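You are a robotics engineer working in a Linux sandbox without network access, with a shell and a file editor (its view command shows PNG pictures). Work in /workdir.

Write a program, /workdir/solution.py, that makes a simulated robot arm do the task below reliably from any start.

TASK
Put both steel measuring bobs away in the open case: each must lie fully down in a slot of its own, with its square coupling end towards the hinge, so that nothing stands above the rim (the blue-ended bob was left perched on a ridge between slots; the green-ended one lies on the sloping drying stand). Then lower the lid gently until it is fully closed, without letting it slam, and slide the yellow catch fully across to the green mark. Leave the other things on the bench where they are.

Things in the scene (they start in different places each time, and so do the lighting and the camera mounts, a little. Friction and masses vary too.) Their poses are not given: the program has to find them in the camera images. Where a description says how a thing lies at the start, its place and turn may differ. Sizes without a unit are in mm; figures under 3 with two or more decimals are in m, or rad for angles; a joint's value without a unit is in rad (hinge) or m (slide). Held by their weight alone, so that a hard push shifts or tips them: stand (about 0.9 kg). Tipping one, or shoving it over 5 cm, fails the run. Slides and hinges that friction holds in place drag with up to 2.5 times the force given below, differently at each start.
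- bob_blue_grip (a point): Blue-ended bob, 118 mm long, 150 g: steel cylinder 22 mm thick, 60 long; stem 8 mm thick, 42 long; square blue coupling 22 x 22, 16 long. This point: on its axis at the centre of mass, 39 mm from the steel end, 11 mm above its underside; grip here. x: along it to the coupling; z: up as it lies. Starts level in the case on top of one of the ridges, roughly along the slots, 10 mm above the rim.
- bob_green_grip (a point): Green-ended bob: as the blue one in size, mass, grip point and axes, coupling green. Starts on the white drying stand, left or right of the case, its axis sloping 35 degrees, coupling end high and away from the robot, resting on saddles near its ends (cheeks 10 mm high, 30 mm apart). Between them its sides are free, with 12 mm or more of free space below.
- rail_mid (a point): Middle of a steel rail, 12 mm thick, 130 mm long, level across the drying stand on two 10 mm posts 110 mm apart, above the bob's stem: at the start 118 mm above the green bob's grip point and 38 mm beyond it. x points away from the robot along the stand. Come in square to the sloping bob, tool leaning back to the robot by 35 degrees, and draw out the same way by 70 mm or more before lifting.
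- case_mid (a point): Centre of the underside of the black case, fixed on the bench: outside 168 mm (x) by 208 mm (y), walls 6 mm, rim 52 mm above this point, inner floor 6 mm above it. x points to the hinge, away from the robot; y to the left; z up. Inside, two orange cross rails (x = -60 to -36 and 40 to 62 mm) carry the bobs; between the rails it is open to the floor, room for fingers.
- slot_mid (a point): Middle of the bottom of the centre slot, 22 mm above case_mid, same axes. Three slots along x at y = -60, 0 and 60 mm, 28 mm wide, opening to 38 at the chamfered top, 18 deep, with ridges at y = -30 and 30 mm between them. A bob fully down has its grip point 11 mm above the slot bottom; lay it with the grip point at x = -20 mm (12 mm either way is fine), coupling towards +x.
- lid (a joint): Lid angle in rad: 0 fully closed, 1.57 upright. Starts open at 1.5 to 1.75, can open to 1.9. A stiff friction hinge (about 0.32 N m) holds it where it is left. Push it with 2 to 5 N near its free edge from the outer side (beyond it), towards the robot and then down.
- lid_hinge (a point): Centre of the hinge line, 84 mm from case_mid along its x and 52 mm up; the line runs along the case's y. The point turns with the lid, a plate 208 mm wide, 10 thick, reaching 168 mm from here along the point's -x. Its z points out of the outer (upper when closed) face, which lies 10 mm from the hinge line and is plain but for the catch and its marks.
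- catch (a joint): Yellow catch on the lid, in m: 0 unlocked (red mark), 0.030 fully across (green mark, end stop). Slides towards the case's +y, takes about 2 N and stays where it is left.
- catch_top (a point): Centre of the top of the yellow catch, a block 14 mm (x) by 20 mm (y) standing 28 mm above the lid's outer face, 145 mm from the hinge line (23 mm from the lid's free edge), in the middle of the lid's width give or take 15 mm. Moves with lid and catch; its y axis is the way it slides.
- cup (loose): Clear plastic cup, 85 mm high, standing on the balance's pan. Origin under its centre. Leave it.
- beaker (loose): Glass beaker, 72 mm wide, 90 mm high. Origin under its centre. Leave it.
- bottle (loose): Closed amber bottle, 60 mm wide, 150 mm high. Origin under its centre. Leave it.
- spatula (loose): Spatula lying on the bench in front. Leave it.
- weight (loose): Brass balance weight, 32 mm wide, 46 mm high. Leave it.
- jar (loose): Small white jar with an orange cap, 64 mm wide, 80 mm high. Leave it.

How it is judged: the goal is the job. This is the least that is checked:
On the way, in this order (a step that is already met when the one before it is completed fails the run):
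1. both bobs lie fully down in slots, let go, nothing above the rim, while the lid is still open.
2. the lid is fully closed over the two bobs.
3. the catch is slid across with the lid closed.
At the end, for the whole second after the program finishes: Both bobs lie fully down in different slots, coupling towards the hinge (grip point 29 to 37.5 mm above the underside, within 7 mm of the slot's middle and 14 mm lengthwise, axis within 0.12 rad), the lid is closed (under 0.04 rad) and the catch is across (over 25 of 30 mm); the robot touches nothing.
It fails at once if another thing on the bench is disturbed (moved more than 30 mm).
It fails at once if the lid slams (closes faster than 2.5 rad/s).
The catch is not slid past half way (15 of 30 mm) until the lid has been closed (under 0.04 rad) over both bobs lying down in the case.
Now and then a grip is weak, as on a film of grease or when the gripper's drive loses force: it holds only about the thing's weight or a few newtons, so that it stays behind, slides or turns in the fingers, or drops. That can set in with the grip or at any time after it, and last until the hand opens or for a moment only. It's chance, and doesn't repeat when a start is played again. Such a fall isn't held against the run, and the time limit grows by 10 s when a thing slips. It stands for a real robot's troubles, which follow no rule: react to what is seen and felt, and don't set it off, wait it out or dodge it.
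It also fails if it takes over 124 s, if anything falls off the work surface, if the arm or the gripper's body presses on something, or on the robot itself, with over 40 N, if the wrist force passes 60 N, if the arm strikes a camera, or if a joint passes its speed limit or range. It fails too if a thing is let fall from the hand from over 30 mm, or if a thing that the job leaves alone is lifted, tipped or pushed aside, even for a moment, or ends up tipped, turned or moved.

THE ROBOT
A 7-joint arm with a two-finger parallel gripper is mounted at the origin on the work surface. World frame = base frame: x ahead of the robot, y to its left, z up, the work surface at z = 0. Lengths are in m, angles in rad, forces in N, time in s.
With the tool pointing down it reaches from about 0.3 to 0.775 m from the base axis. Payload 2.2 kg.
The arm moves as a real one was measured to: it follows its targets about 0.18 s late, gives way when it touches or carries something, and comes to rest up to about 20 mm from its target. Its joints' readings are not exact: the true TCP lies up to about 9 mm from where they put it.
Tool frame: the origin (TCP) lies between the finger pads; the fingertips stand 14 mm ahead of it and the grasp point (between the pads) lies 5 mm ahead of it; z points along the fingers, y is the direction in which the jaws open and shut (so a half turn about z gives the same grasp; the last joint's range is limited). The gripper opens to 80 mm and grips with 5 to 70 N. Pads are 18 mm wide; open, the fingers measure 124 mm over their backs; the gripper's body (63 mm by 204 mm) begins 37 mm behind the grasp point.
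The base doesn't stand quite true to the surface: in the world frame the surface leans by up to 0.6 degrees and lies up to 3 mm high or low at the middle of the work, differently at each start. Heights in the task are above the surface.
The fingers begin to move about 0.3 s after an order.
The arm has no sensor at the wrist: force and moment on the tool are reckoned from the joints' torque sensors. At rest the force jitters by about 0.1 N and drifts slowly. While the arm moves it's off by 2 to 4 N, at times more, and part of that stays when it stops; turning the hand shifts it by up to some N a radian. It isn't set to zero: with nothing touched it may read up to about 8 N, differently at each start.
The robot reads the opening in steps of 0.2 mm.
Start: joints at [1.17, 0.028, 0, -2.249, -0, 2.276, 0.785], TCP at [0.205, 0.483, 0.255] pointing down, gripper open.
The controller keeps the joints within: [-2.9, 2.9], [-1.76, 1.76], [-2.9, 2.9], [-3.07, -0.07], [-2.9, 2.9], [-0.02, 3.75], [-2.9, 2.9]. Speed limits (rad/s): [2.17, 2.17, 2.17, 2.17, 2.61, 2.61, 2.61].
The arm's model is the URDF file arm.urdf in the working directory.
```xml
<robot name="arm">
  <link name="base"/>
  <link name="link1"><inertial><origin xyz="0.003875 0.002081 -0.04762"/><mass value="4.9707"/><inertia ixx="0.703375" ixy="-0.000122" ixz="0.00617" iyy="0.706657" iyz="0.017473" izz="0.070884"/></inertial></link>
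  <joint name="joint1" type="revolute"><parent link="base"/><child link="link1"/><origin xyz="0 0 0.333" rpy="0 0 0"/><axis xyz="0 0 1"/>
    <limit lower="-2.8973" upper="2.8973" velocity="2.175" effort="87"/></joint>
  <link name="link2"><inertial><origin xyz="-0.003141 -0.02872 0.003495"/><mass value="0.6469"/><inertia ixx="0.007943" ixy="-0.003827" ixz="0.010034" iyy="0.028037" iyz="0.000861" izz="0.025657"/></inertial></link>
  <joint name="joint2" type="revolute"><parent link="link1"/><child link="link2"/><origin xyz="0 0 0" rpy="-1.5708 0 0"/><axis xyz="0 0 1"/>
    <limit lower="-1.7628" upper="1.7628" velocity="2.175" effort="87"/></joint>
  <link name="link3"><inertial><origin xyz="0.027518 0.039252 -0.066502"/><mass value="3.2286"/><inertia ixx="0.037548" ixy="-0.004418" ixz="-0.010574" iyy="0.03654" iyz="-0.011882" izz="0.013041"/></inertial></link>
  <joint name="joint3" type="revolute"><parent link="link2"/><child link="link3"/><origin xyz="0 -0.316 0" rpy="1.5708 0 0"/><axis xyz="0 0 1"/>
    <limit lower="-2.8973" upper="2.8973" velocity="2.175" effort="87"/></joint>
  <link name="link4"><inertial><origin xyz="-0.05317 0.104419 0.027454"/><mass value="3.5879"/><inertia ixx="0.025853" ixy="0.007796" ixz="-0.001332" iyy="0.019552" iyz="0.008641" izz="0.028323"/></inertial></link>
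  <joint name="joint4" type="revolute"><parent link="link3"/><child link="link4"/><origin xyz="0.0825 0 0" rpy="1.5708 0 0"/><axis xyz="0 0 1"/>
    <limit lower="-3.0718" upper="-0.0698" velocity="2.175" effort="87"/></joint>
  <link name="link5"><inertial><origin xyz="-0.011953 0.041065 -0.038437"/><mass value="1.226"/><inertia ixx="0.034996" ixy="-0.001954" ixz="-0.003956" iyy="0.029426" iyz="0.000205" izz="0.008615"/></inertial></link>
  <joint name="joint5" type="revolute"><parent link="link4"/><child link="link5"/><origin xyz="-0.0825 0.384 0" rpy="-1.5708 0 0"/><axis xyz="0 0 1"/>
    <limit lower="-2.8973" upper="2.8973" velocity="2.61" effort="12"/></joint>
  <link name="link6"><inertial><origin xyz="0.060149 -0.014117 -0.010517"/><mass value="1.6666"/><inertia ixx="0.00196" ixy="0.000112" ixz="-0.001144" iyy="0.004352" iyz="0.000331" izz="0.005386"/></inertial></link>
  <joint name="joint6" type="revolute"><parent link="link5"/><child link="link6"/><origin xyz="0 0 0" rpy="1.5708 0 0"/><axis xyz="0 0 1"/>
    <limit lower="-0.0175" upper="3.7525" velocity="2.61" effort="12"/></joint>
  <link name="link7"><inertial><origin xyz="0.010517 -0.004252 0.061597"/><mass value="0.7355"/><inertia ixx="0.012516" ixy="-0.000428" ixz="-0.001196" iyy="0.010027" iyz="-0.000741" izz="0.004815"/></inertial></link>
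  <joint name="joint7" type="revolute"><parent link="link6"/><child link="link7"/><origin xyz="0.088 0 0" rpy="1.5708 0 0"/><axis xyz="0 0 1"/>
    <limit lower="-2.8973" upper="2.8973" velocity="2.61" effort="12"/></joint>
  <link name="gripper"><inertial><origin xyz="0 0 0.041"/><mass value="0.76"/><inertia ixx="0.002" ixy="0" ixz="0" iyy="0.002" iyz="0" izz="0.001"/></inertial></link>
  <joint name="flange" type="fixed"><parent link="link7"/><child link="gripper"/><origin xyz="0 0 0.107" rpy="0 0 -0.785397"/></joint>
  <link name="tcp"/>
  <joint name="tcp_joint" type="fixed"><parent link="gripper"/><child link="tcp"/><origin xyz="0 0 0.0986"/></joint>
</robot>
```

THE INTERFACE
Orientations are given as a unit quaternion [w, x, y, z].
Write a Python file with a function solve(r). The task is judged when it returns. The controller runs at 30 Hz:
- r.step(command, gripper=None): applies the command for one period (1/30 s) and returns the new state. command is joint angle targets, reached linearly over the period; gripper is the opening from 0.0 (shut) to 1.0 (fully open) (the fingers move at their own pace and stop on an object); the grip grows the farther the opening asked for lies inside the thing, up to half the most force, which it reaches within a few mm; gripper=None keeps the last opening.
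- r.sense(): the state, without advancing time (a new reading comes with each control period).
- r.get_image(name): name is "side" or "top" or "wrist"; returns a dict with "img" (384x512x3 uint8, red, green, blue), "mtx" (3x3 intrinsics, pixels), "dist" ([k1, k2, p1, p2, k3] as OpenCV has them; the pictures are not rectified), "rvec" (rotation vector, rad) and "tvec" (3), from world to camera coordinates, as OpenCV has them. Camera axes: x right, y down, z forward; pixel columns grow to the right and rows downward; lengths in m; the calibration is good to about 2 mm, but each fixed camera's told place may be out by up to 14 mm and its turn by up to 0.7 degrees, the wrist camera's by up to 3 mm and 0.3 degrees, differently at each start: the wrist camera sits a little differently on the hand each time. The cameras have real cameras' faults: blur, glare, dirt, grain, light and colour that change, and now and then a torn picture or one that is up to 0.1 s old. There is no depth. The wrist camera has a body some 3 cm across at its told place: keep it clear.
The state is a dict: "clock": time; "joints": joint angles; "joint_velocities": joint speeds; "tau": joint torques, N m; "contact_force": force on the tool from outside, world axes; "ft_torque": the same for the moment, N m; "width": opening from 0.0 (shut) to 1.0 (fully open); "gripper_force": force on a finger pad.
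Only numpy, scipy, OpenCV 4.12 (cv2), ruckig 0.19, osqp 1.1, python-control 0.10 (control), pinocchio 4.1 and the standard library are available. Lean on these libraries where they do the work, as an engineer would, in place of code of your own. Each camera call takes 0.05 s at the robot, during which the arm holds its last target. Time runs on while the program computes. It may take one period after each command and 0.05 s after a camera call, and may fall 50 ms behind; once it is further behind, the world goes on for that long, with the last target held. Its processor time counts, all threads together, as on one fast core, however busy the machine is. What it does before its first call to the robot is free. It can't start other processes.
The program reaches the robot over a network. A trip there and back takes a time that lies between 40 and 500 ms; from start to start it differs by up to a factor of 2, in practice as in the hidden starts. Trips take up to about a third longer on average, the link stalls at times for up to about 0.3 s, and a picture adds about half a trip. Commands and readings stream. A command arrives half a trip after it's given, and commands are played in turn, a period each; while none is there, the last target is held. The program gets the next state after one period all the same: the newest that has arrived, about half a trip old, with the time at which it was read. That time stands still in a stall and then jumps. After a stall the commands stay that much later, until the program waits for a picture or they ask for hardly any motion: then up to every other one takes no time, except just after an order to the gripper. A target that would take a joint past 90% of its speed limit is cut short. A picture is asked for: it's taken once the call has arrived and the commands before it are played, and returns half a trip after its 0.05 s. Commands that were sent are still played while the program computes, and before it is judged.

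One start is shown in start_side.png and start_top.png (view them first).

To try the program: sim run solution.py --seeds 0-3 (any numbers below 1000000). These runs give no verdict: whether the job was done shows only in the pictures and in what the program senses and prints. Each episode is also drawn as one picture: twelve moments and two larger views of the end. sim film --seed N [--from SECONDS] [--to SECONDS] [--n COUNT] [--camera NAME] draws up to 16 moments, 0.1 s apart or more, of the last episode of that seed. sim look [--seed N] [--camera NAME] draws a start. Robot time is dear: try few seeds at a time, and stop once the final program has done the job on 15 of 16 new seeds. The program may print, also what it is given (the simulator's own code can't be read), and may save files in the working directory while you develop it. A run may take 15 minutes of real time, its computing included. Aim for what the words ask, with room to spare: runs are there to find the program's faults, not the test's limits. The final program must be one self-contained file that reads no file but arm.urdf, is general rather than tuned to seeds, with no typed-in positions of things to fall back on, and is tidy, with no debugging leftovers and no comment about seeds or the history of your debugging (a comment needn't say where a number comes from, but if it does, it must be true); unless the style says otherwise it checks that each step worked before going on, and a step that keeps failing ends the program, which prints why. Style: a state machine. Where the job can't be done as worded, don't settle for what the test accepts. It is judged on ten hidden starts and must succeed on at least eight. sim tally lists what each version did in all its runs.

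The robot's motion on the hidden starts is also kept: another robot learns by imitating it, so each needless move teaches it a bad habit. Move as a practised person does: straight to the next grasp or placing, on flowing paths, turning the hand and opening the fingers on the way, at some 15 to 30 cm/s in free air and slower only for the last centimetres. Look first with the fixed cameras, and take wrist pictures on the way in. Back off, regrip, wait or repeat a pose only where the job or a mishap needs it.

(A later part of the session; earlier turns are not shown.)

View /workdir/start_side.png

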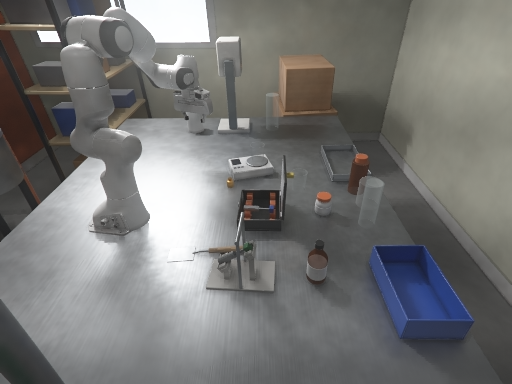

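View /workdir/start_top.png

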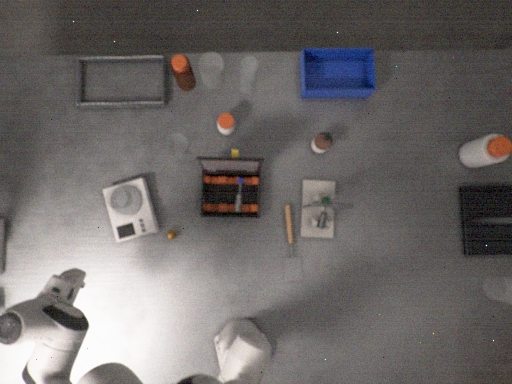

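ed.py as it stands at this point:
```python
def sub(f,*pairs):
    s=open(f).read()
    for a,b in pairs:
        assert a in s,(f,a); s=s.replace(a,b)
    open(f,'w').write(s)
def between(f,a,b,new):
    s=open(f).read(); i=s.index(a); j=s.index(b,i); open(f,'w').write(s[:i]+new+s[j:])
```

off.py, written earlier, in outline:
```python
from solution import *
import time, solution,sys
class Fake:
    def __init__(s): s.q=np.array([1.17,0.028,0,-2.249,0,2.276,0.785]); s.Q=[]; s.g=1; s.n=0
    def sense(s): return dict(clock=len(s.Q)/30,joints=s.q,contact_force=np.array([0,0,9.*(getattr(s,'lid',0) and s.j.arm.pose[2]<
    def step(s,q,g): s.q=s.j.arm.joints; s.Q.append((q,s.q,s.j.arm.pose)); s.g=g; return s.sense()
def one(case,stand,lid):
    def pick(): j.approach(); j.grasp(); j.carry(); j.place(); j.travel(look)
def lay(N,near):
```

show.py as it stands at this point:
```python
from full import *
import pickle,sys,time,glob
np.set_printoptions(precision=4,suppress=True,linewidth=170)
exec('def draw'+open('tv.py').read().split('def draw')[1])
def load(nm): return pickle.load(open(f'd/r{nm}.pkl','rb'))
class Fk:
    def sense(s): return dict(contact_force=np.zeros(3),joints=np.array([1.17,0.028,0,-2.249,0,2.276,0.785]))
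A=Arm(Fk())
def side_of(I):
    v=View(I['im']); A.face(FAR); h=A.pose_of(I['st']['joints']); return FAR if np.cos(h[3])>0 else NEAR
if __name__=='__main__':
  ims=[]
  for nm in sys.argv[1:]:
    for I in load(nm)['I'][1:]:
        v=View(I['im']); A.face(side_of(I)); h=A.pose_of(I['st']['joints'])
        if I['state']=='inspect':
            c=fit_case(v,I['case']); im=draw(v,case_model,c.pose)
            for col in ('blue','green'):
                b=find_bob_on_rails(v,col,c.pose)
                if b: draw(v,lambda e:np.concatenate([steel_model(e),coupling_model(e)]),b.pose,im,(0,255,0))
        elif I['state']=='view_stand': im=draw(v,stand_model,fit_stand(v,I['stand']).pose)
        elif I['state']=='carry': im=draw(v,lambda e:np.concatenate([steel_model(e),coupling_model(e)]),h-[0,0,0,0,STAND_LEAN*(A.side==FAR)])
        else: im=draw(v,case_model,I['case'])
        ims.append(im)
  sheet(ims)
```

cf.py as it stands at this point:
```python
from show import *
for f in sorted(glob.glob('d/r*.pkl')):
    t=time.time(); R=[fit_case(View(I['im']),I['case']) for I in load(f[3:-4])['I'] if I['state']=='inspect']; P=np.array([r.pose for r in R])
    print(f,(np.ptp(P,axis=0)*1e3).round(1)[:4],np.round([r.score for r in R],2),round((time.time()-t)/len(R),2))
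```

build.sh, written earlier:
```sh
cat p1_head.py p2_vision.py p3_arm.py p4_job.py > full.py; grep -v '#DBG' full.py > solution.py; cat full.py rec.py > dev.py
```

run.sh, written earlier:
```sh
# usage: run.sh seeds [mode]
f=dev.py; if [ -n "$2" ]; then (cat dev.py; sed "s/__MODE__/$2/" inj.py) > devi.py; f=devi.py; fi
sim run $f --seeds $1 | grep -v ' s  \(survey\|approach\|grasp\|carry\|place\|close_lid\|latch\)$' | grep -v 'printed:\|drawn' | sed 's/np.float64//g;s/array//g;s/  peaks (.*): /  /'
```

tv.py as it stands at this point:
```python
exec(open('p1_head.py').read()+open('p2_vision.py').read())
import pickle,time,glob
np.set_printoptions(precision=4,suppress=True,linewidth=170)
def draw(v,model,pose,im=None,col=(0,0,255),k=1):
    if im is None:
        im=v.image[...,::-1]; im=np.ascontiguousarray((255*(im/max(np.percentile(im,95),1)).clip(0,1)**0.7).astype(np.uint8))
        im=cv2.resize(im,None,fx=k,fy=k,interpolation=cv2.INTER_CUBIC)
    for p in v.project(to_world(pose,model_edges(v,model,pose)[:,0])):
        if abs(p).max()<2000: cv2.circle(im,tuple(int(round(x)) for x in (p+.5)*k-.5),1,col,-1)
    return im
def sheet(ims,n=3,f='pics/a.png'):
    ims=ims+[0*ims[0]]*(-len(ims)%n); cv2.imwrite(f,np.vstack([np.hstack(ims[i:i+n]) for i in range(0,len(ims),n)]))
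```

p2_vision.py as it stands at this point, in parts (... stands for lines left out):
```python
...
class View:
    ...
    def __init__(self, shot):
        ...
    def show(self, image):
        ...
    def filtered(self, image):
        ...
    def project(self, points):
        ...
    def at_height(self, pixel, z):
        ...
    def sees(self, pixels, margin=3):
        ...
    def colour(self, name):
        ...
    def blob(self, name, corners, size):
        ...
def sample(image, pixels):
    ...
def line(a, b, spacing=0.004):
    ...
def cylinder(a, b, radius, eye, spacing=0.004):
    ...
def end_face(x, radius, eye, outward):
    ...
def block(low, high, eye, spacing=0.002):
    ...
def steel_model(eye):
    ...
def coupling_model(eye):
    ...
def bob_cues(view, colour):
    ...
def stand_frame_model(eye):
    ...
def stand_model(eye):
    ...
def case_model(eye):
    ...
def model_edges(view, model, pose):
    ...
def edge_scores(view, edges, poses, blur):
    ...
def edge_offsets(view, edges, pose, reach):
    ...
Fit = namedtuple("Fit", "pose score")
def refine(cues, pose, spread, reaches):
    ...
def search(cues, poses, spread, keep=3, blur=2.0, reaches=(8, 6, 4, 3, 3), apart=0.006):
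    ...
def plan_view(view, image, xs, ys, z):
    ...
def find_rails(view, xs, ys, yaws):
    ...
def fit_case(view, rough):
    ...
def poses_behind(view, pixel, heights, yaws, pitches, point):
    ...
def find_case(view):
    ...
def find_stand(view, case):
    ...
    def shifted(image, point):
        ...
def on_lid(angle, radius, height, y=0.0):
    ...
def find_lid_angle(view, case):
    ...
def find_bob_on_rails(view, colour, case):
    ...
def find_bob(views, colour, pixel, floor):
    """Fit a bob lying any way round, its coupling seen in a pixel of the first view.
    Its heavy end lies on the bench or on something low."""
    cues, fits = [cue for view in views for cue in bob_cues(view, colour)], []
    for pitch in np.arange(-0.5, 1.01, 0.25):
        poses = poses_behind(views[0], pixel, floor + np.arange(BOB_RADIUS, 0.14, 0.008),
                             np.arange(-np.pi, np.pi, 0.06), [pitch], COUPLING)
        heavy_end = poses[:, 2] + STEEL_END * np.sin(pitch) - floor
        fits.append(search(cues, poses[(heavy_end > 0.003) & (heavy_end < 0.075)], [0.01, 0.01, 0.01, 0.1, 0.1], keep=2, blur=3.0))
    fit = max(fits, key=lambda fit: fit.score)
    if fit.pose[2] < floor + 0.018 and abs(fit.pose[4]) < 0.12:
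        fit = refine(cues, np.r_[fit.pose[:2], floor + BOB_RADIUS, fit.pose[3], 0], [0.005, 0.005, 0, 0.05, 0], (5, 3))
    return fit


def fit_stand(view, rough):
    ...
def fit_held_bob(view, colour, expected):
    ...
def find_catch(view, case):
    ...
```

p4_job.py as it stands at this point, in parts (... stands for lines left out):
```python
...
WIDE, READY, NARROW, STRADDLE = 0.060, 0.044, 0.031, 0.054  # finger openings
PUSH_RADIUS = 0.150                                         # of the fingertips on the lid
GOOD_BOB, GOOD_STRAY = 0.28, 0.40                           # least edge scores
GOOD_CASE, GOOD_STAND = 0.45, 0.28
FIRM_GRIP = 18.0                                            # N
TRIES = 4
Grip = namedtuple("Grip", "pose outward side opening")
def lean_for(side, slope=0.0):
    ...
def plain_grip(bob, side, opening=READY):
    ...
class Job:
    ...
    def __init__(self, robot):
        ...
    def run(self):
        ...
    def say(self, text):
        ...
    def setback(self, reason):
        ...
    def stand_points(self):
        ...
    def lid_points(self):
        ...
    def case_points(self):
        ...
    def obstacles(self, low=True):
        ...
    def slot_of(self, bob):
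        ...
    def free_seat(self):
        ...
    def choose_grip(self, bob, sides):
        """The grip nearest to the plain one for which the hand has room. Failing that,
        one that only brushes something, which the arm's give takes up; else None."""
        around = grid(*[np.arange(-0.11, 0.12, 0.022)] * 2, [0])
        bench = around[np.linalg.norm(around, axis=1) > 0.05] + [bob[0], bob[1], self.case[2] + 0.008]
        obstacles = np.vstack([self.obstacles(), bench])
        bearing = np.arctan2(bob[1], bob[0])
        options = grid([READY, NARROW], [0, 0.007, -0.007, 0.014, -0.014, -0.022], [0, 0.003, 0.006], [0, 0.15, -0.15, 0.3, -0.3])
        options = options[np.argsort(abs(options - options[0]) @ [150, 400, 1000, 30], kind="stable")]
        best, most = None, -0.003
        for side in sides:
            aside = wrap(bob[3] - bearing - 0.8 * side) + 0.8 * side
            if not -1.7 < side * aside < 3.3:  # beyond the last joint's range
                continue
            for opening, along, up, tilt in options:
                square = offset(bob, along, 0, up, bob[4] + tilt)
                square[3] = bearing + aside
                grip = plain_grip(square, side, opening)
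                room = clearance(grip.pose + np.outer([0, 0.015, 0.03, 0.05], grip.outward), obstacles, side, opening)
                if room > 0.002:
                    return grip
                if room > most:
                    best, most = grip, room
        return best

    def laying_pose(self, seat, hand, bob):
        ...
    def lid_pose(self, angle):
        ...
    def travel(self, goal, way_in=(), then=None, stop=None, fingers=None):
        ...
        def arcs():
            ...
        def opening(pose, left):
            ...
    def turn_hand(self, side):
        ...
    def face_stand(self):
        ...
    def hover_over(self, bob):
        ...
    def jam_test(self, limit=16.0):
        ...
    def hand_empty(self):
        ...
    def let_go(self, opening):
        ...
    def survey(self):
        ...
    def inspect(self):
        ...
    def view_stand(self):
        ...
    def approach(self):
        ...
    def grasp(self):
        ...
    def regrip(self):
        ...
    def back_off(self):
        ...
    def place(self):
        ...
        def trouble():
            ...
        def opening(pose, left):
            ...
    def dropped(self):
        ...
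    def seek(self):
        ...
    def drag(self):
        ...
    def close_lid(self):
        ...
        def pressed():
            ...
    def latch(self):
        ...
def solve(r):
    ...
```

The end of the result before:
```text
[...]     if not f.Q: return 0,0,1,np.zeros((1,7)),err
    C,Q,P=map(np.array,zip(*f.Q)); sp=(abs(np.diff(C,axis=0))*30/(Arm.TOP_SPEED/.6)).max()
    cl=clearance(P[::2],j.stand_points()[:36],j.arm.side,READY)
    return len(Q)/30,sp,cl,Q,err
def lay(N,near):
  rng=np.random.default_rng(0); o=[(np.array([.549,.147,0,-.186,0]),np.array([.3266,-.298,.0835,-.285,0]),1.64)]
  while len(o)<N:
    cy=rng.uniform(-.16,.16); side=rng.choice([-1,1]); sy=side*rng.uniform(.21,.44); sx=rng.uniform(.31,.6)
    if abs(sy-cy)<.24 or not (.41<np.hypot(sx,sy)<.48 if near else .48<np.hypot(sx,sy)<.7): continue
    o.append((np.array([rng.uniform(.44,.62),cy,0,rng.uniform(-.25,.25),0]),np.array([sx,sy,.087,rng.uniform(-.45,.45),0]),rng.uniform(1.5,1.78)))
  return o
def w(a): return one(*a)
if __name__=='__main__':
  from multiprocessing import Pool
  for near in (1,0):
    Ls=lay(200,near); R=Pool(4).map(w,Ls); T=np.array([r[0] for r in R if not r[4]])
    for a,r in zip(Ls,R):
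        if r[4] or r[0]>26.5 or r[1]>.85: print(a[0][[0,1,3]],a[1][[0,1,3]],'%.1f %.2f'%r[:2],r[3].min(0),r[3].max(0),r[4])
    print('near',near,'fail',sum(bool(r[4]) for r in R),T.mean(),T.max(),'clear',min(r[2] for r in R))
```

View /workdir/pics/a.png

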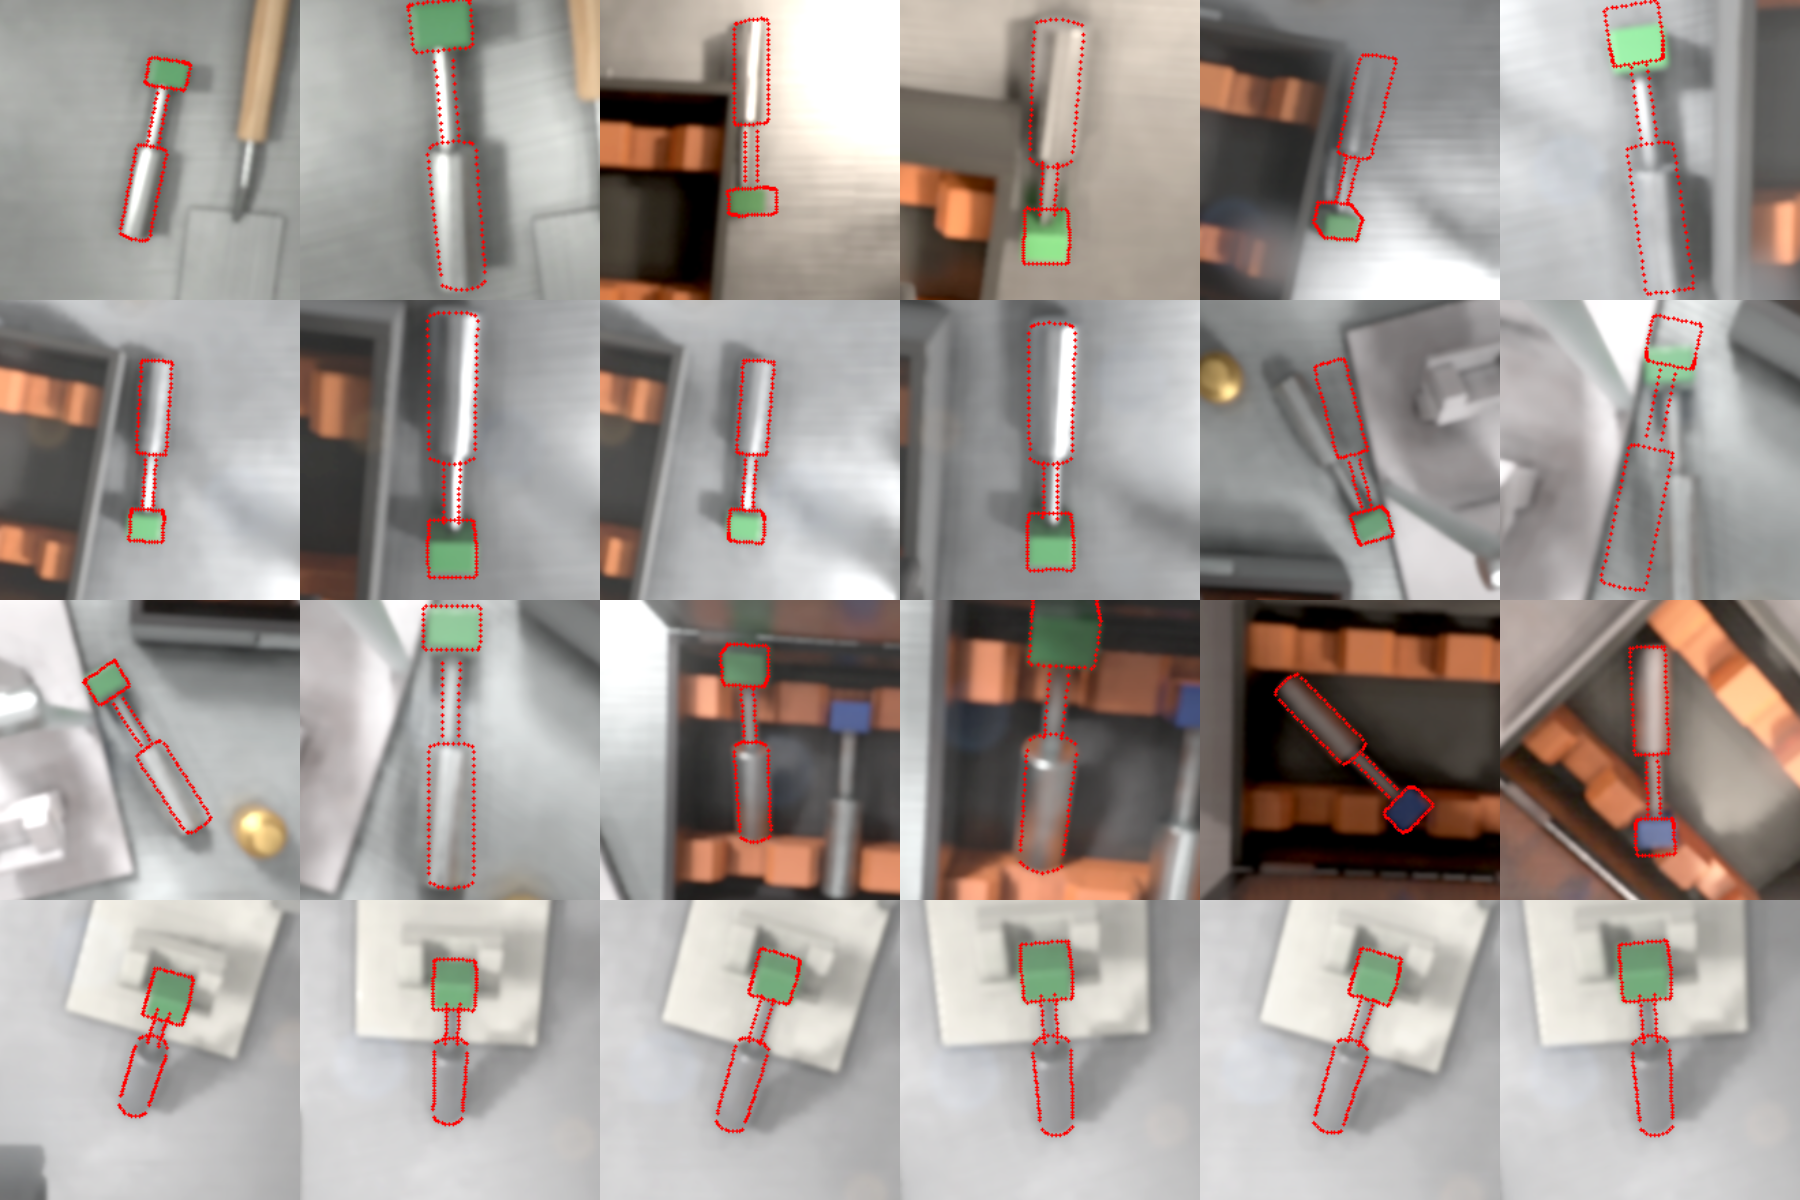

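```bash
cd /workdir && python3 - <<'E'
from ed import *
sub('p2_vision.py',('abs(fit.pose[4]) < 0.12:','abs(fit.pose[4]) < 0.3:'),
('''        fits.append(search(cues, poses[(heavy_end > 0.003) & (heavy_end < 0.075)], [0.01, 0.01, 0.01, 0.1, 0.1], keep=2, blur=3.0))
''','''        resting = poses[(heavy_end > 0.003) & (heavy_end < 0.075)]
        fits.append(search(cues, resting, [0.01, 0.01, 0.01, 0.1, 0.1], keep=2, blur=3.0))
'''))
E
sh build.sh; cat > off2.py <<'E'
from off import *
class V:
    def blob(s,*a): return np.zeros(2)
def two(a):
    case,stand,lid=a
    f=Fake(); j=Job(f); f.j=j; j.say=lambda t:0; j.case,j.stand,j.lid_angle=case,stand,lid
    j.face_stand(); look=offset(j.case,-0.016,0,0.175,lean_for(j.arm.side)); j.arm.look=lambda *a:V(); st=''
    bob=offset(stand,-0.084,0,-0.055,0.62); solution.find_bob=lambda *a:Fit(bob,1); j.slots={'blue':0}
    try:
        j.travel(look); j.view_stand(); s=j.seek; n=len(f.Q)
        while s!=j.inspect: st=s.__name__; s=s()
        j.travel(look)
    except Failure as e: return st+' '+str(e),0,0,0
    Q=np.array([q[1] for q in f.Q[n:]]); 
    return '',(len(f.Q)-n)/30,j.grip.pose[4]-.62,abs(Q[:,2]).max()
if __name__=='__main__':
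  from multiprocessing import Pool
  for near in (1,0):
    Ls=lay(60,near); R=Pool(4).map(two,Ls)
    for a,r in zip(Ls,R):
        if r[0]: print(a[1][[0,1,3]],r[0])
    ok=np.array([r[1:] for r in R if not r[0]]); print(near,len(ok),ok.mean(0),ok.max(0),ok.min(0))
E
OMP_NUM_THREADS=1 python3 off2.py
```

```text
[ 0.33 -0.3  -0.28] approach the arm cannot reach [ 0.25 -0.27  0.03 -0.28  0.75]
[ 0.32 -0.31  0.13] place there is no clear way to [ 0.43 -0.13  0.11  0.09  0.21]
[ 0.33 -0.26 -0.37] approach the arm cannot reach [ 0.25 -0.23  0.03 -0.37  0.75]
[0.34 0.33 0.22] approach the arm cannot reach [0.26 0.32 0.03 0.22 0.62]
[ 0.37 -0.3  -0.45] approach the arm cannot reach [ 0.29 -0.27  0.03 -0.45  0.75]
[ 0.34 -0.25 -0.25] approach the arm cannot reach [ 0.26 -0.23  0.03 -0.26  0.75]
[0.4  0.25 0.16] approach the arm cannot reach [0.31 0.23 0.03 0.16 0.62]
[ 0.34 -0.32 -0.32] approach the arm cannot reach [ 0.26 -0.29  0.03 -0.32  0.75]
[0.35 0.32 0.18] approach the arm cannot reach [0.27 0.31 0.03 0.18 0.62]
[ 0.32 -0.29 -0.43] approach the arm cannot reach [ 0.24 -0.26  0.03 -0.43  0.75]
[ 0.37 -0.23 -0.45] approach the arm cannot reach [ 0.29 -0.2   0.03 -0.45  0.75]
[0.38 0.28 0.37] approach the arm cannot reach [0.3  0.25 0.03 0.37 0.62]
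[0.35 0.25 0.24] approach the arm cannot reach [0.27 0.23 0.03 0.24 0.62]
[ 0.34 -0.24 -0.23] approach the arm cannot reach [ 0.26 -0.23  0.03 -0.23  0.75]
[0.41 0.22 0.14] approach the arm cannot reach [0.32 0.21 0.03 0.14 0.62]
[0.36 0.29 0.28] approach the arm cannot reach [0.28 0.27 0.03 0.28 0.62]
[ 0.4  -0.23 -0.07] approach the arm cannot reach [ 0.32 -0.23  0.03 -0.07  0.75]
[ 0.37 -0.3  -0.25] approach the arm cannot reach [ 0.28 -0.28  0.03 -0.25  0.75]
[ 0.36 -0.29 -0.22] approach the arm cannot reach [ 0.28 -0.27  0.03 -0.21  0.75]
[0.35 0.32 0.19] approach the arm cannot reach [0.27 0.3  0.03 0.19 0.62]
[ 0.33 -0.24 -0.23] approach the arm cannot reach [ 0.25 -0.22  0.03 -0.23  0.75]
1 39 [11.13  0.07  0.36] [12.43  0.13  0.89] [10.13  0.    0.13]
[ 0.33 -0.3  -0.28] approach the arm cannot reach [ 0.25 -0.27  0.03 -0.28  0.75]
[ 0.39 -0.36 -0.34] approach the arm cannot reach [ 0.31 -0.33  0.03 -0.34  0.75]
[ 0.4  -0.37 -0.37] approach the arm cannot reach [ 0.32 -0.34  0.03 -0.37  0.75]
[0.35 0.34 0.24] approach the arm cannot reach [0.27 0.32 0.03 0.24 0.62]
0 56 [10.31  0.06  0.48] [12.07  0.13  1.33] [ 8.   -0.02  0.08]
```

```bash
cd /workdir && python3 - <<'E'
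from ed import *
sub('p4_job.py',('square = offset(bob, along, 0, up, bob[4] + tilt)','square = offset(bob, along, 0, up, min(bob[4], STEEPEST) + tilt)'),
('''TRIES = 4
''','''STEEPEST = 0.33                                             # slope the hand can follow near the bench
TRIES = 4
'''))
E
sh build.sh; OMP_NUM_THREADS=1 python3 off2.py
```

```text
[ 0.33 -0.3  -0.28] approach the arm cannot reach [ 0.25 -0.27  0.03 -0.28  0.5 ]
[ 0.33 -0.26 -0.37] approach the arm cannot reach [ 0.25 -0.23  0.03 -0.37  0.5 ]
[ 0.34  0.33 -0.44] place there is no clear way to [ 0.59 -0.04  0.11  0.04  0.  ]
[ 0.37 -0.3  -0.45] approach the arm cannot reach [ 0.29 -0.27  0.03 -0.45  0.5 ]
[ 0.34 -0.25 -0.25] approach the arm cannot reach [ 0.26 -0.23  0.03 -0.26  0.5 ]
[0.4  0.25 0.16] approach the arm cannot reach [0.31 0.23 0.03 0.16 0.33]
[ 0.34 -0.32 -0.32] approach the arm cannot reach [ 0.26 -0.29  0.03 -0.32  0.5 ]
[ 0.32 -0.29 -0.43] approach the arm cannot reach [ 0.24 -0.26  0.03 -0.43  0.5 ]
[ 0.37 -0.23 -0.45] approach the arm cannot reach [ 0.29 -0.2   0.03 -0.45  0.5 ]
[0.38 0.28 0.37] place there is no clear way to [ 0.56 -0.03  0.11 -0.1   0.  ]
[ 0.33 -0.27 -0.15] approach the arm cannot reach [ 0.25 -0.26  0.03 -0.15  0.5 ]
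[0.35 0.25 0.24] approach the arm cannot reach [0.27 0.23 0.03 0.24 0.33]
[ 0.34 -0.24 -0.23] approach the arm cannot reach [ 0.26 -0.23  0.03 -0.23  0.5 ]
[0.41 0.22 0.14] approach the arm cannot reach [0.32 0.21 0.03 0.14 0.33]
[ 0.34 -0.27 -0.13] approach the arm cannot reach [ 0.26 -0.26  0.03 -0.13  0.5 ]
[0.36 0.29 0.28] approach the arm cannot reach [0.28 0.27 0.03 0.28 0.33]
[ 0.4  -0.23 -0.07] approach the arm cannot reach [ 0.32 -0.23  0.03 -0.07  0.5 ]
[ 0.37 -0.3  -0.25] approach the arm cannot reach [ 0.28 -0.28  0.03 -0.25  0.5 ]
[ 0.33 -0.24 -0.23] approach the arm cannot reach [ 0.25 -0.22  0.03 -0.23  0.5 ]
1 41 [10.54 -0.2   0.55] [13.03 -0.12  1.15] [ 9.53 -0.29  0.16]
[ 0.33 -0.3  -0.28] approach the arm cannot reach [ 0.25 -0.27  0.03 -0.28  0.5 ]
0 59 [ 9.59 -0.21  0.41] [11.73 -0.12  1.32] [ 7.77 -0.29  0.14]
```

```bash
cd /workdir && python3 - <<'E'
from ed import *
sub('p4_job.py',('min(bob[4], STEEPEST) + tilt)','min(bob[4], steepest) + tilt)'),
('''STEEPEST = 0.33                                             # slope the hand can follow near the bench
''',''),
('''        bearing = np.arctan2(bob[1], bob[0])
''','''        bearing = np.arctan2(bob[1], bob[0])
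        steepest = np.interp(np.hypot(bob[0], bob[1]), [0.38, 0.54], [0.1, 0.7])  # the arm cannot lean back near its base
'''))
E
sh build.sh; OMP_NUM_THREADS=1 python3 off2.py | tail -12; sh run.sh 26 "('weak','')"; sh run.sh 29 "('drop','green',0.004)"
```

```text
[ 0.33 -0.26 -0.37] approach the arm cannot reach [ 0.25 -0.23  0.03 -0.37  0.27]
[ 0.34  0.33 -0.44] place there is no clear way to [ 0.59 -0.04  0.11  0.04  0.  ]
[ 0.34 -0.25 -0.25] approach the arm cannot reach [ 0.26 -0.23  0.03 -0.26  0.27]
[ 0.32 -0.27  0.35] place there is no clear way to [ 0.52  0.05  0.11 -0.04  0.21]
[ 0.34 -0.32 -0.32] approach the arm cannot reach [ 0.26 -0.29  0.03 -0.32  0.32]
[ 0.32 -0.29 -0.43] approach the arm cannot reach [ 0.24 -0.26  0.03 -0.43  0.27]
[ 0.34 -0.24 -0.23] approach the arm cannot reach [ 0.26 -0.23  0.03 -0.23  0.27]
[ 0.37 -0.3  -0.25] approach the arm cannot reach [ 0.28 -0.28  0.03 -0.25  0.35]
[ 0.33 -0.24 -0.23] approach the arm cannot reach [ 0.25 -0.22  0.03 -0.23  0.27]
1 49 [10.11 -0.36  0.51] [13.33 -0.21  1.11] [ 9.17 -0.52  0.19]
[ 0.33 -0.3  -0.28] approach the arm cannot reach [ 0.25 -0.27  0.03 -0.28  0.27]
0 59 [10.14 -0.02  0.46] [11.83  0.13  1.33] [ 8.   -0.37  0.08]
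seed 26: ran (43.75 s, 1.62 s of it while the program computed)
  {'wrist_N': 12.74, 'joint_speed': 0.61}
      0.0 s    case [0.44  0.092 0.    0.1   0.   ] 0.57, stand [ 0.54  -0.376  0.087 -0.3    0.   ] 1.02, lid 1.75
      0.0 s  inspect
      2.9 s    case [0.4599 0.088  0.0036 0.0956 0.    ] 0.73
      2.9 s    blue 0.59
      2.9 s    off seat 0: [ 0.8 28.9 18.  28.9]
      4.9 s    grip 0.0212 35.0 err [-0.7  0.6  0.1] rel [0. 0. 0.] 0.17 0.044
      5.3 s  regrip
      5.3 s    the grip on the blue bob is weak
      7.2 s    grip 0.0212 35.0 err [-0.7  0.4  0.4] rel [0. 0. 0.] 0.17 0.044
      9.1 s    release err [-0.4 -0.2  0.2]
      9.1 s  inspect
     10.7 s    case [0.4591 0.0874 0.0024 0.0948 0.    ] 0.63
     10.7 s    blue 0.57
     10.7 s    off seat 0: [-2.   0.9 -0.   0.2]
     10.7 s  view_stand
     13.9 s    stand [ 0.5551 -0.3896  0.088  -0.2762  0.    ] 0.57 bob [-0.4  0.1  0.8 18.5  4.3] 0.78
     15.8 s    grip 0.0212 35.0 err [-0.3  1.3  0.2] rel [0. 0. 0.] 0.13 0.044
     16.3 s  regrip
     16.3 s    the grip on the green bob is weak
     18.2 s    grip 0.0121 0.5 err [ 0.6 -0.4  2.2] rel [0. 0. 0.] 0.13 0.044
     18.2 s    the fingers missed the green bob
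     18.2 s  back_off
     19.1 s  view_stand
     20.5 s    the green bob is not on its saddles
     20.5 s  view_stand
     21.6 s    the green bob is not on its saddles
     21.6 s  seek
     23.9 s    rough [ 0.479 -0.377  0.03  -0.307  0.616]
     25.4 s    fine (([ 0.482, -0.375,  0.036, -0.305,  0.64 ]), (0.55))
     28.8 s    grip 0.0210 35.0 err [0.4 1.9 1.2] rel [0. 0. 0.] 0.13 0.044
     32.8 s    release err [-0.2  0.9  1.2]
     32.8 s  inspect
     34.5 s    case [0.4589 0.0872 0.0025 0.0942 0.    ] 0.59
     34.5 s    blue 0.58
     34.5 s    off seat 0: [-1.7  0.9 -0.   0.2]
     34.5 s    green 0.57
     34.5 s    off seat -1: [-1.6  2.  -0.  -1.6]
     39.2 s    lid err [ 3.8  2.5 -1.9] [0.3 0.9 6.3]
     42.3 s    catch 0.015301707735745506
     42.3 s  done: both bobs are in the case, the lid is closed and the catch is across
    rec 19366
1 run
seed 29: ran (41.63 s, 1.31 s of it while the program computed)
  {'wrist_N': 15.29, 'joint_speed': 0.65}
      0.0 s    case [ 0.432  0.064  0.    -0.1    0.   ] 0.49, stand [0.484 0.3   0.087 0.24  0.   ] 1.03, lid 1.60
      0.0 s  inspect
      3.3 s    case [ 0.4515  0.0634  0.0064 -0.0919  0.    ] 0.47
      3.3 s    blue 0.39
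      3.3 s    off seat 0: [  8.3 -28.5  18.  -25.7]
      5.5 s    grip 0.0212 35.0 err [-1.5 -0.8 -0.1] rel [0. 0. 0.] 0.00 0.044
      7.5 s    release err [-1.2 -0.6 -0.6]
      7.5 s  inspect
      9.2 s    case [ 0.4516  0.0627  0.0068 -0.0898  0.    ] 0.59
      9.2 s    blue 0.46
      9.2 s    off seat 0: [-1.9  2.2  0.   0.8]
      9.2 s  view_stand
     11.9 s    stand [0.4922 0.3088 0.0903 0.2338 0.    ] 0.38 bob [-0.4  0.  -0.2 19.4 -0.9] 0.60
     13.9 s    grip 0.0210 35.0 err [-0.9 -0.1 -0.1] rel [0. 0. 0.] 0.00 0.044
     15.4 s  dropped
     15.4 s    the green bob slipped out
     16.4 s  seek
     18.2 s    the green bob is out of sight
     18.8 s  seek
     20.3 s    rough [ 0.366  0.284  0.038 -2.975 -0.219]
     22.0 s    fine (([ 0.367,  0.284,  0.018, -2.992,  0.   ]), (0.7))
     24.9 s    grip 0.0210 35.0 err [0.6 1.5 0.1] rel [0. 0. 0.] 0.17 0.044
     30.8 s    release err [ 0.1 -0.1  1.6]
     30.8 s  inspect
     32.6 s    case [ 0.4447  0.063   0.005  -0.0907  0.    ] 0.54
     32.6 s    blue 0.44
     32.6 s    off seat 0: [-3.   0.9  0.   0.2]
     32.6 s    green 0.51
     32.6 s    off seat 1: [10.4 -1.5 -0.  -0.8]
     37.0 s    lid err [ 1.9  1.8 -1.9] [-6.7  0.9 15.7]
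     40.2 s    catch 0.016215546271364557
     40.2 s  done: both bobs are in the case, the lid is closed and the catch is across
    rec 1396
1 run
```

```bash
cd /workdir && sim film --seed 26 --from 15.8 --to 18.2 --n 12 --camera wrist; OMP_NUM_THREADS=1 python3 - <<'E'
from show import *
d=load('19366')
A.face(1); b=np.array([0.5551,-0.3896,0.088,-0.2762,SLOPE])
for l in d['L'][::2]:
    s=l[1]
    if 15.7<s['clock']<18.3: print('%.2f g %.2f w %.1f'%(s['clock'],l[2],s['width']*80),np.round(s['contact_force'],1),(1e3*to_local(b,l[4][:3])).round(1),(1e3*to_local(b,A.pose_of(s['joints'])[:3])).round(1))
E
OMP_NUM_THREADS=1 python3 show.py 1396; OMP_NUM_THREADS=1 python3 cf.py | tail -40
```

View /workdir/pics/a.png

```text
picture: /workdir/pics/part_1_26.png
15.72 g 0.00 w 25.1 [-0.  -0.1 -0.3] [-0.1  0.  -0. ] [-0.4  1.3  0.2]
15.79 g 0.00 w 21.2 [-0.4 -0.1 -0.3] [-0.1  0.  -0. ] [-0.4  1.3  0.1]
15.83 g 0.00 w 21.2 [-0.3 -0.  -0.1] [-0.1  0.   0. ] [-0.4  1.3  0.1]
15.91 g 0.00 w 21.2 [-0.3 -0.2 -0.5] [-0.1  0.   0.3] [-0.4  1.3  0.1]
15.99 g 0.00 w 21.2 [-0.3  0.1 -0.3] [-0.1  0.   1.6] [-0.4  1.3  0.1]
16.06 g 0.00 w 21.2 [-0.5 -0.1 -0.4] [-0.1  0.   4.4] [-0.4  1.3  0.1]
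16.12 g 0.00 w 21.2 [-0.2 -0.1 -0.4] [-0.1  0.   8. ] [-0.4  1.3  0.1]
16.20 g 0.00 w 21.2 [-0.3  0.  -0.3] [-0.1  0.  10.9] [-0.4  1.3  0.2]
16.23 g 0.00 w 21.2 [ 0.2 -0.1 -2.2] [-0.1  0.  12. ] [-0.3  1.2  0.2]
16.33 g 0.00 w 21.2 [ 3.  -0.6 -4.2] [-0.1  0.  12. ] [-0.3  1.3  2. ]
16.40 g 0.00 w 21.2 [ 4.2 -0.9 -4.5] [-0.1  0.  11.8] [-0.4  0.9  5.7]
16.47 g 0.00 w 21.2 [ 2.6 -0.8 -4.1] [-0.1  0.  10.8] [-0.4  0.2 10.2]
16.53 g 0.00 w 21.2 [ 2.  -1.6 -4.1] [-0.1  0.   8.8] [-0.3 -0.5 14.2]
16.59 g 0.00 w 21.2 [ 1.6 -1.2 -3. ] [-0.1  0.   6. ] [-0.2 -0.8 16.2]
16.62 g 0.00 w 21.2 [ 2.  -1.  -3.3] [-0.1  0.   3.2] [-0.1 -0.9 16.5]
16.68 g 0.00 w 21.2 [ 1.8 -0.4 -4.2] [-0.1  0.   1.2] [-0.2 -0.7 16.5]
16.80 g 0.00 w 21.2 [ 1.2 -1.2 -2.8] [-0.1  0.   0.3] [-1.2  0.2 14.6]
16.86 g 0.39 w 21.2 [-2.2  1.   4.1] [-0.1  0.   0. ] [-1.4  0.3 12.2]
16.93 g 0.39 w 21.2 [-2.8 -0.9  5.1] [-0.1  0.  -0. ] [ 0.  -0.1 10.7]
16.98 g 0.39 w 21.2 [-1.2 -0.7  2.8] [-0.1  0.  -0. ] [ 1.7 -0.4 10.3]
17.06 g 0.39 w 21.2 [-0.7 -0.5  3.6] [-0.1  0.  -0. ] [ 3.1 -0.5  9.4]
17.11 g 0.39 w 21.2 [-1.6 -0.3  3.7] [-0.1  0.  -0. ] [ 3.4 -0.5  9.1]
17.18 g 0.39 w 21.2 [-1.6 -0.3  3.8] [-0.1  0.  -0. ] [ 3.4 -0.6  9. ]
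17.25 g 0.39 w 21.2 [-1.8 -0.4  3.6] [-0.1  0.  -0. ] [ 3.4 -0.6  9. ]
17.32 g 0.39 w 21.2 [-1.7 -0.5  3.6] [-0.1  0.  -0. ] [ 3.4 -0.6  9. ]
17.38 g 0.39 w 22.4 [ 1.2 -1.7 -0.6] [-0.1  0.  -0. ] [ 3.3 -0.5  8.9]
17.45 g 0.39 w 28.0 [ 1.2 -1.6 -1.2] [-0.1  0.  -0. ] [2.3 0.1 7.1]
17.52 g 0.00 w 30.3 [ 1.7 -0.8  0.1] [-0.1  0.  -0. ] [0.8 0.8 4.5]
17.59 g 0.00 w 30.8 [-1.8  1.   5.8] [-0.1  0.  -0. ] [0.  1.1 2.7]
17.66 g 0.00 w 31.0 [-0.4  0.5  2.1] [-0.1  0.  -0. ] [0.5 0.9 2.7]
17.73 g 0.00 w 31.0 [-0.6  0.3  1.6] [-0.1  0.  -0. ] [0.6 0.8 2.8]
17.77 g 0.00 w 31.0 [-0.6  0.2  1.5] [-0.1  0.  -0. ] [0.6 0.8 2.8]
17.87 g 0.00 w 31.0 [-0.4  0.2  1.7] [-0.1  0.  -0. ] [0.6 0.8 2.8]
17.92 g 0.00 w 31.0 [-0.5  0.1  1.3] [-0.1  0.  -0. ] [0.6 0.9 2.8]
18.00 g 0.00 w 30.3 [-0.1 -0.9  1.3] [-0.1  0.  -0. ] [0.6 0.8 2.8]
18.07 g 0.00 w 25.6 [ 1.  -0.8 -0.5] [-0.1  0.  -0. ] [0.6 0.3 2.8]
18.13 g 0.00 w 19.5 [ 2.  -0.4 -0.2] [-0.1  0.  -0. ] [0.3 0.2 2.5]
18.18 g 0.00 w 15.4 [ 0.4 -1.7  0.5] [-0.1  0.  -0. ] [0.2 0.1 2.2]
18.27 g 0.55 w 6.4 [ 1.4 -1.1 -0.9] [-0.1  0.  -0. ] [ 0.4 -1.   2.2]
d/r10435.pkl [0.2 0.8 0.5 2. ] [0.63 0.75 0.71 0.71] 0.18
d/r13193.pkl [0.1 0.6 0.4 2. ] [0.58 0.71 0.66] 0.2
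d/r1396.pkl [6.9 0.6 1.9 2.1] [0.47 0.59 0.54] 0.25
d/r14629.pkl [0.5 0.7 0.2 4.7] [0.61 0.69 0.65 0.65 0.66] 0.2
d/r191.pkl [0.2 0.8 0.  0.2] [0.84 0.85 0.81] 0.18
d/r19247.pkl [0.4 0.6 0.2 1.7] [0.64 0.8  0.79 0.73] 0.23
d/r19366.pkl [1.  0.8 1.1 1.4] [0.73 0.63 0.59] 0.21
d/r21651.pkl [0.4 0.7 0.2 0.7] [0.77 0.71 0.66 0.67] 0.16
d/r22390.pkl [0.2 0.3 0.1 3.8] [0.69 0.71 0.65] 0.17
d/r24775.pkl [0.2 0.2 0.5 1. ] [0.8  0.8  0.79 0.74] 0.19
d/r24969.pkl [0.4 0.6 0.1 0.8] [0.71 0.81 0.76] 0.23
d/r25223.pkl [0.2 0.5 0.8 1.9] [0.69 0.76 0.73] 0.22
d/r26752.pkl [0.3 0.3 0.4 0.8] [0.78 0.83 0.8 ] 0.27
d/r28789.pkl [0.3 0.4 0.5 0.5] [0.65 0.63 0.58] 0.19
d/r30335.pkl [0.1 0.3 0.6 1.7] [0.69 0.72 0.68] 0.15
d/r37219.pkl [0.3 0.2 0.4 2.9] [0.66 0.77 0.7 ] 0.34
d/r37365.pkl [0.1 0.5 0.2 1.5] [0.7  0.71 0.65] 0.2
d/r40540.pkl [0.  0.3 0.5 1.8] [0.74 0.77 0.73] 0.17
d/r44349.pkl [0.4 0.4 0.3 0. ] [0.62 0.76 0.71] 0.25
d/r44704.pkl [0.2 0.5 0.1 0.9] [0.66 0.78 0.73] 0.31
d/r4779.pkl [0.2 0.8 0.5 2.5] [0.65 0.73 0.67] 0.21
d/r4938.pkl [0.1 0.2 0.3 0.9] [0.76 0.8  0.75] 0.17
d/r5113.pkl [0.2 0.7 0.4 2.4] [0.69 0.8  0.77 0.77 0.76 0.75 0.74] 0.26
d/r55316.pkl [0.4 0.3 0.7 1.4] [0.6  0.72 0.7  0.68] 0.26
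d/r61868.pkl [0.3 0.2 0.3 0.6] [0.69 0.77 0.71] 0.2
d/r6690.pkl [0.7 0.3 0.8 4.1] [0.66 0.59 0.53] 0.16
d/r6791.pkl [0.  0.2 0.1 0.6] [0.78 0.79 0.76] 0.18
d/r7107.pkl [0.8 0.3 0.7 3. ] [0.86 0.72 0.67] 0.18
d/r7679.pkl [7.2 0.5 0.8 1.9] [0.63 0.79 0.68 0.67] 0.17
d/r8102.pkl [0.3 0.7 0.9 1.4] [0.64 0.74 0.69] 0.2
```

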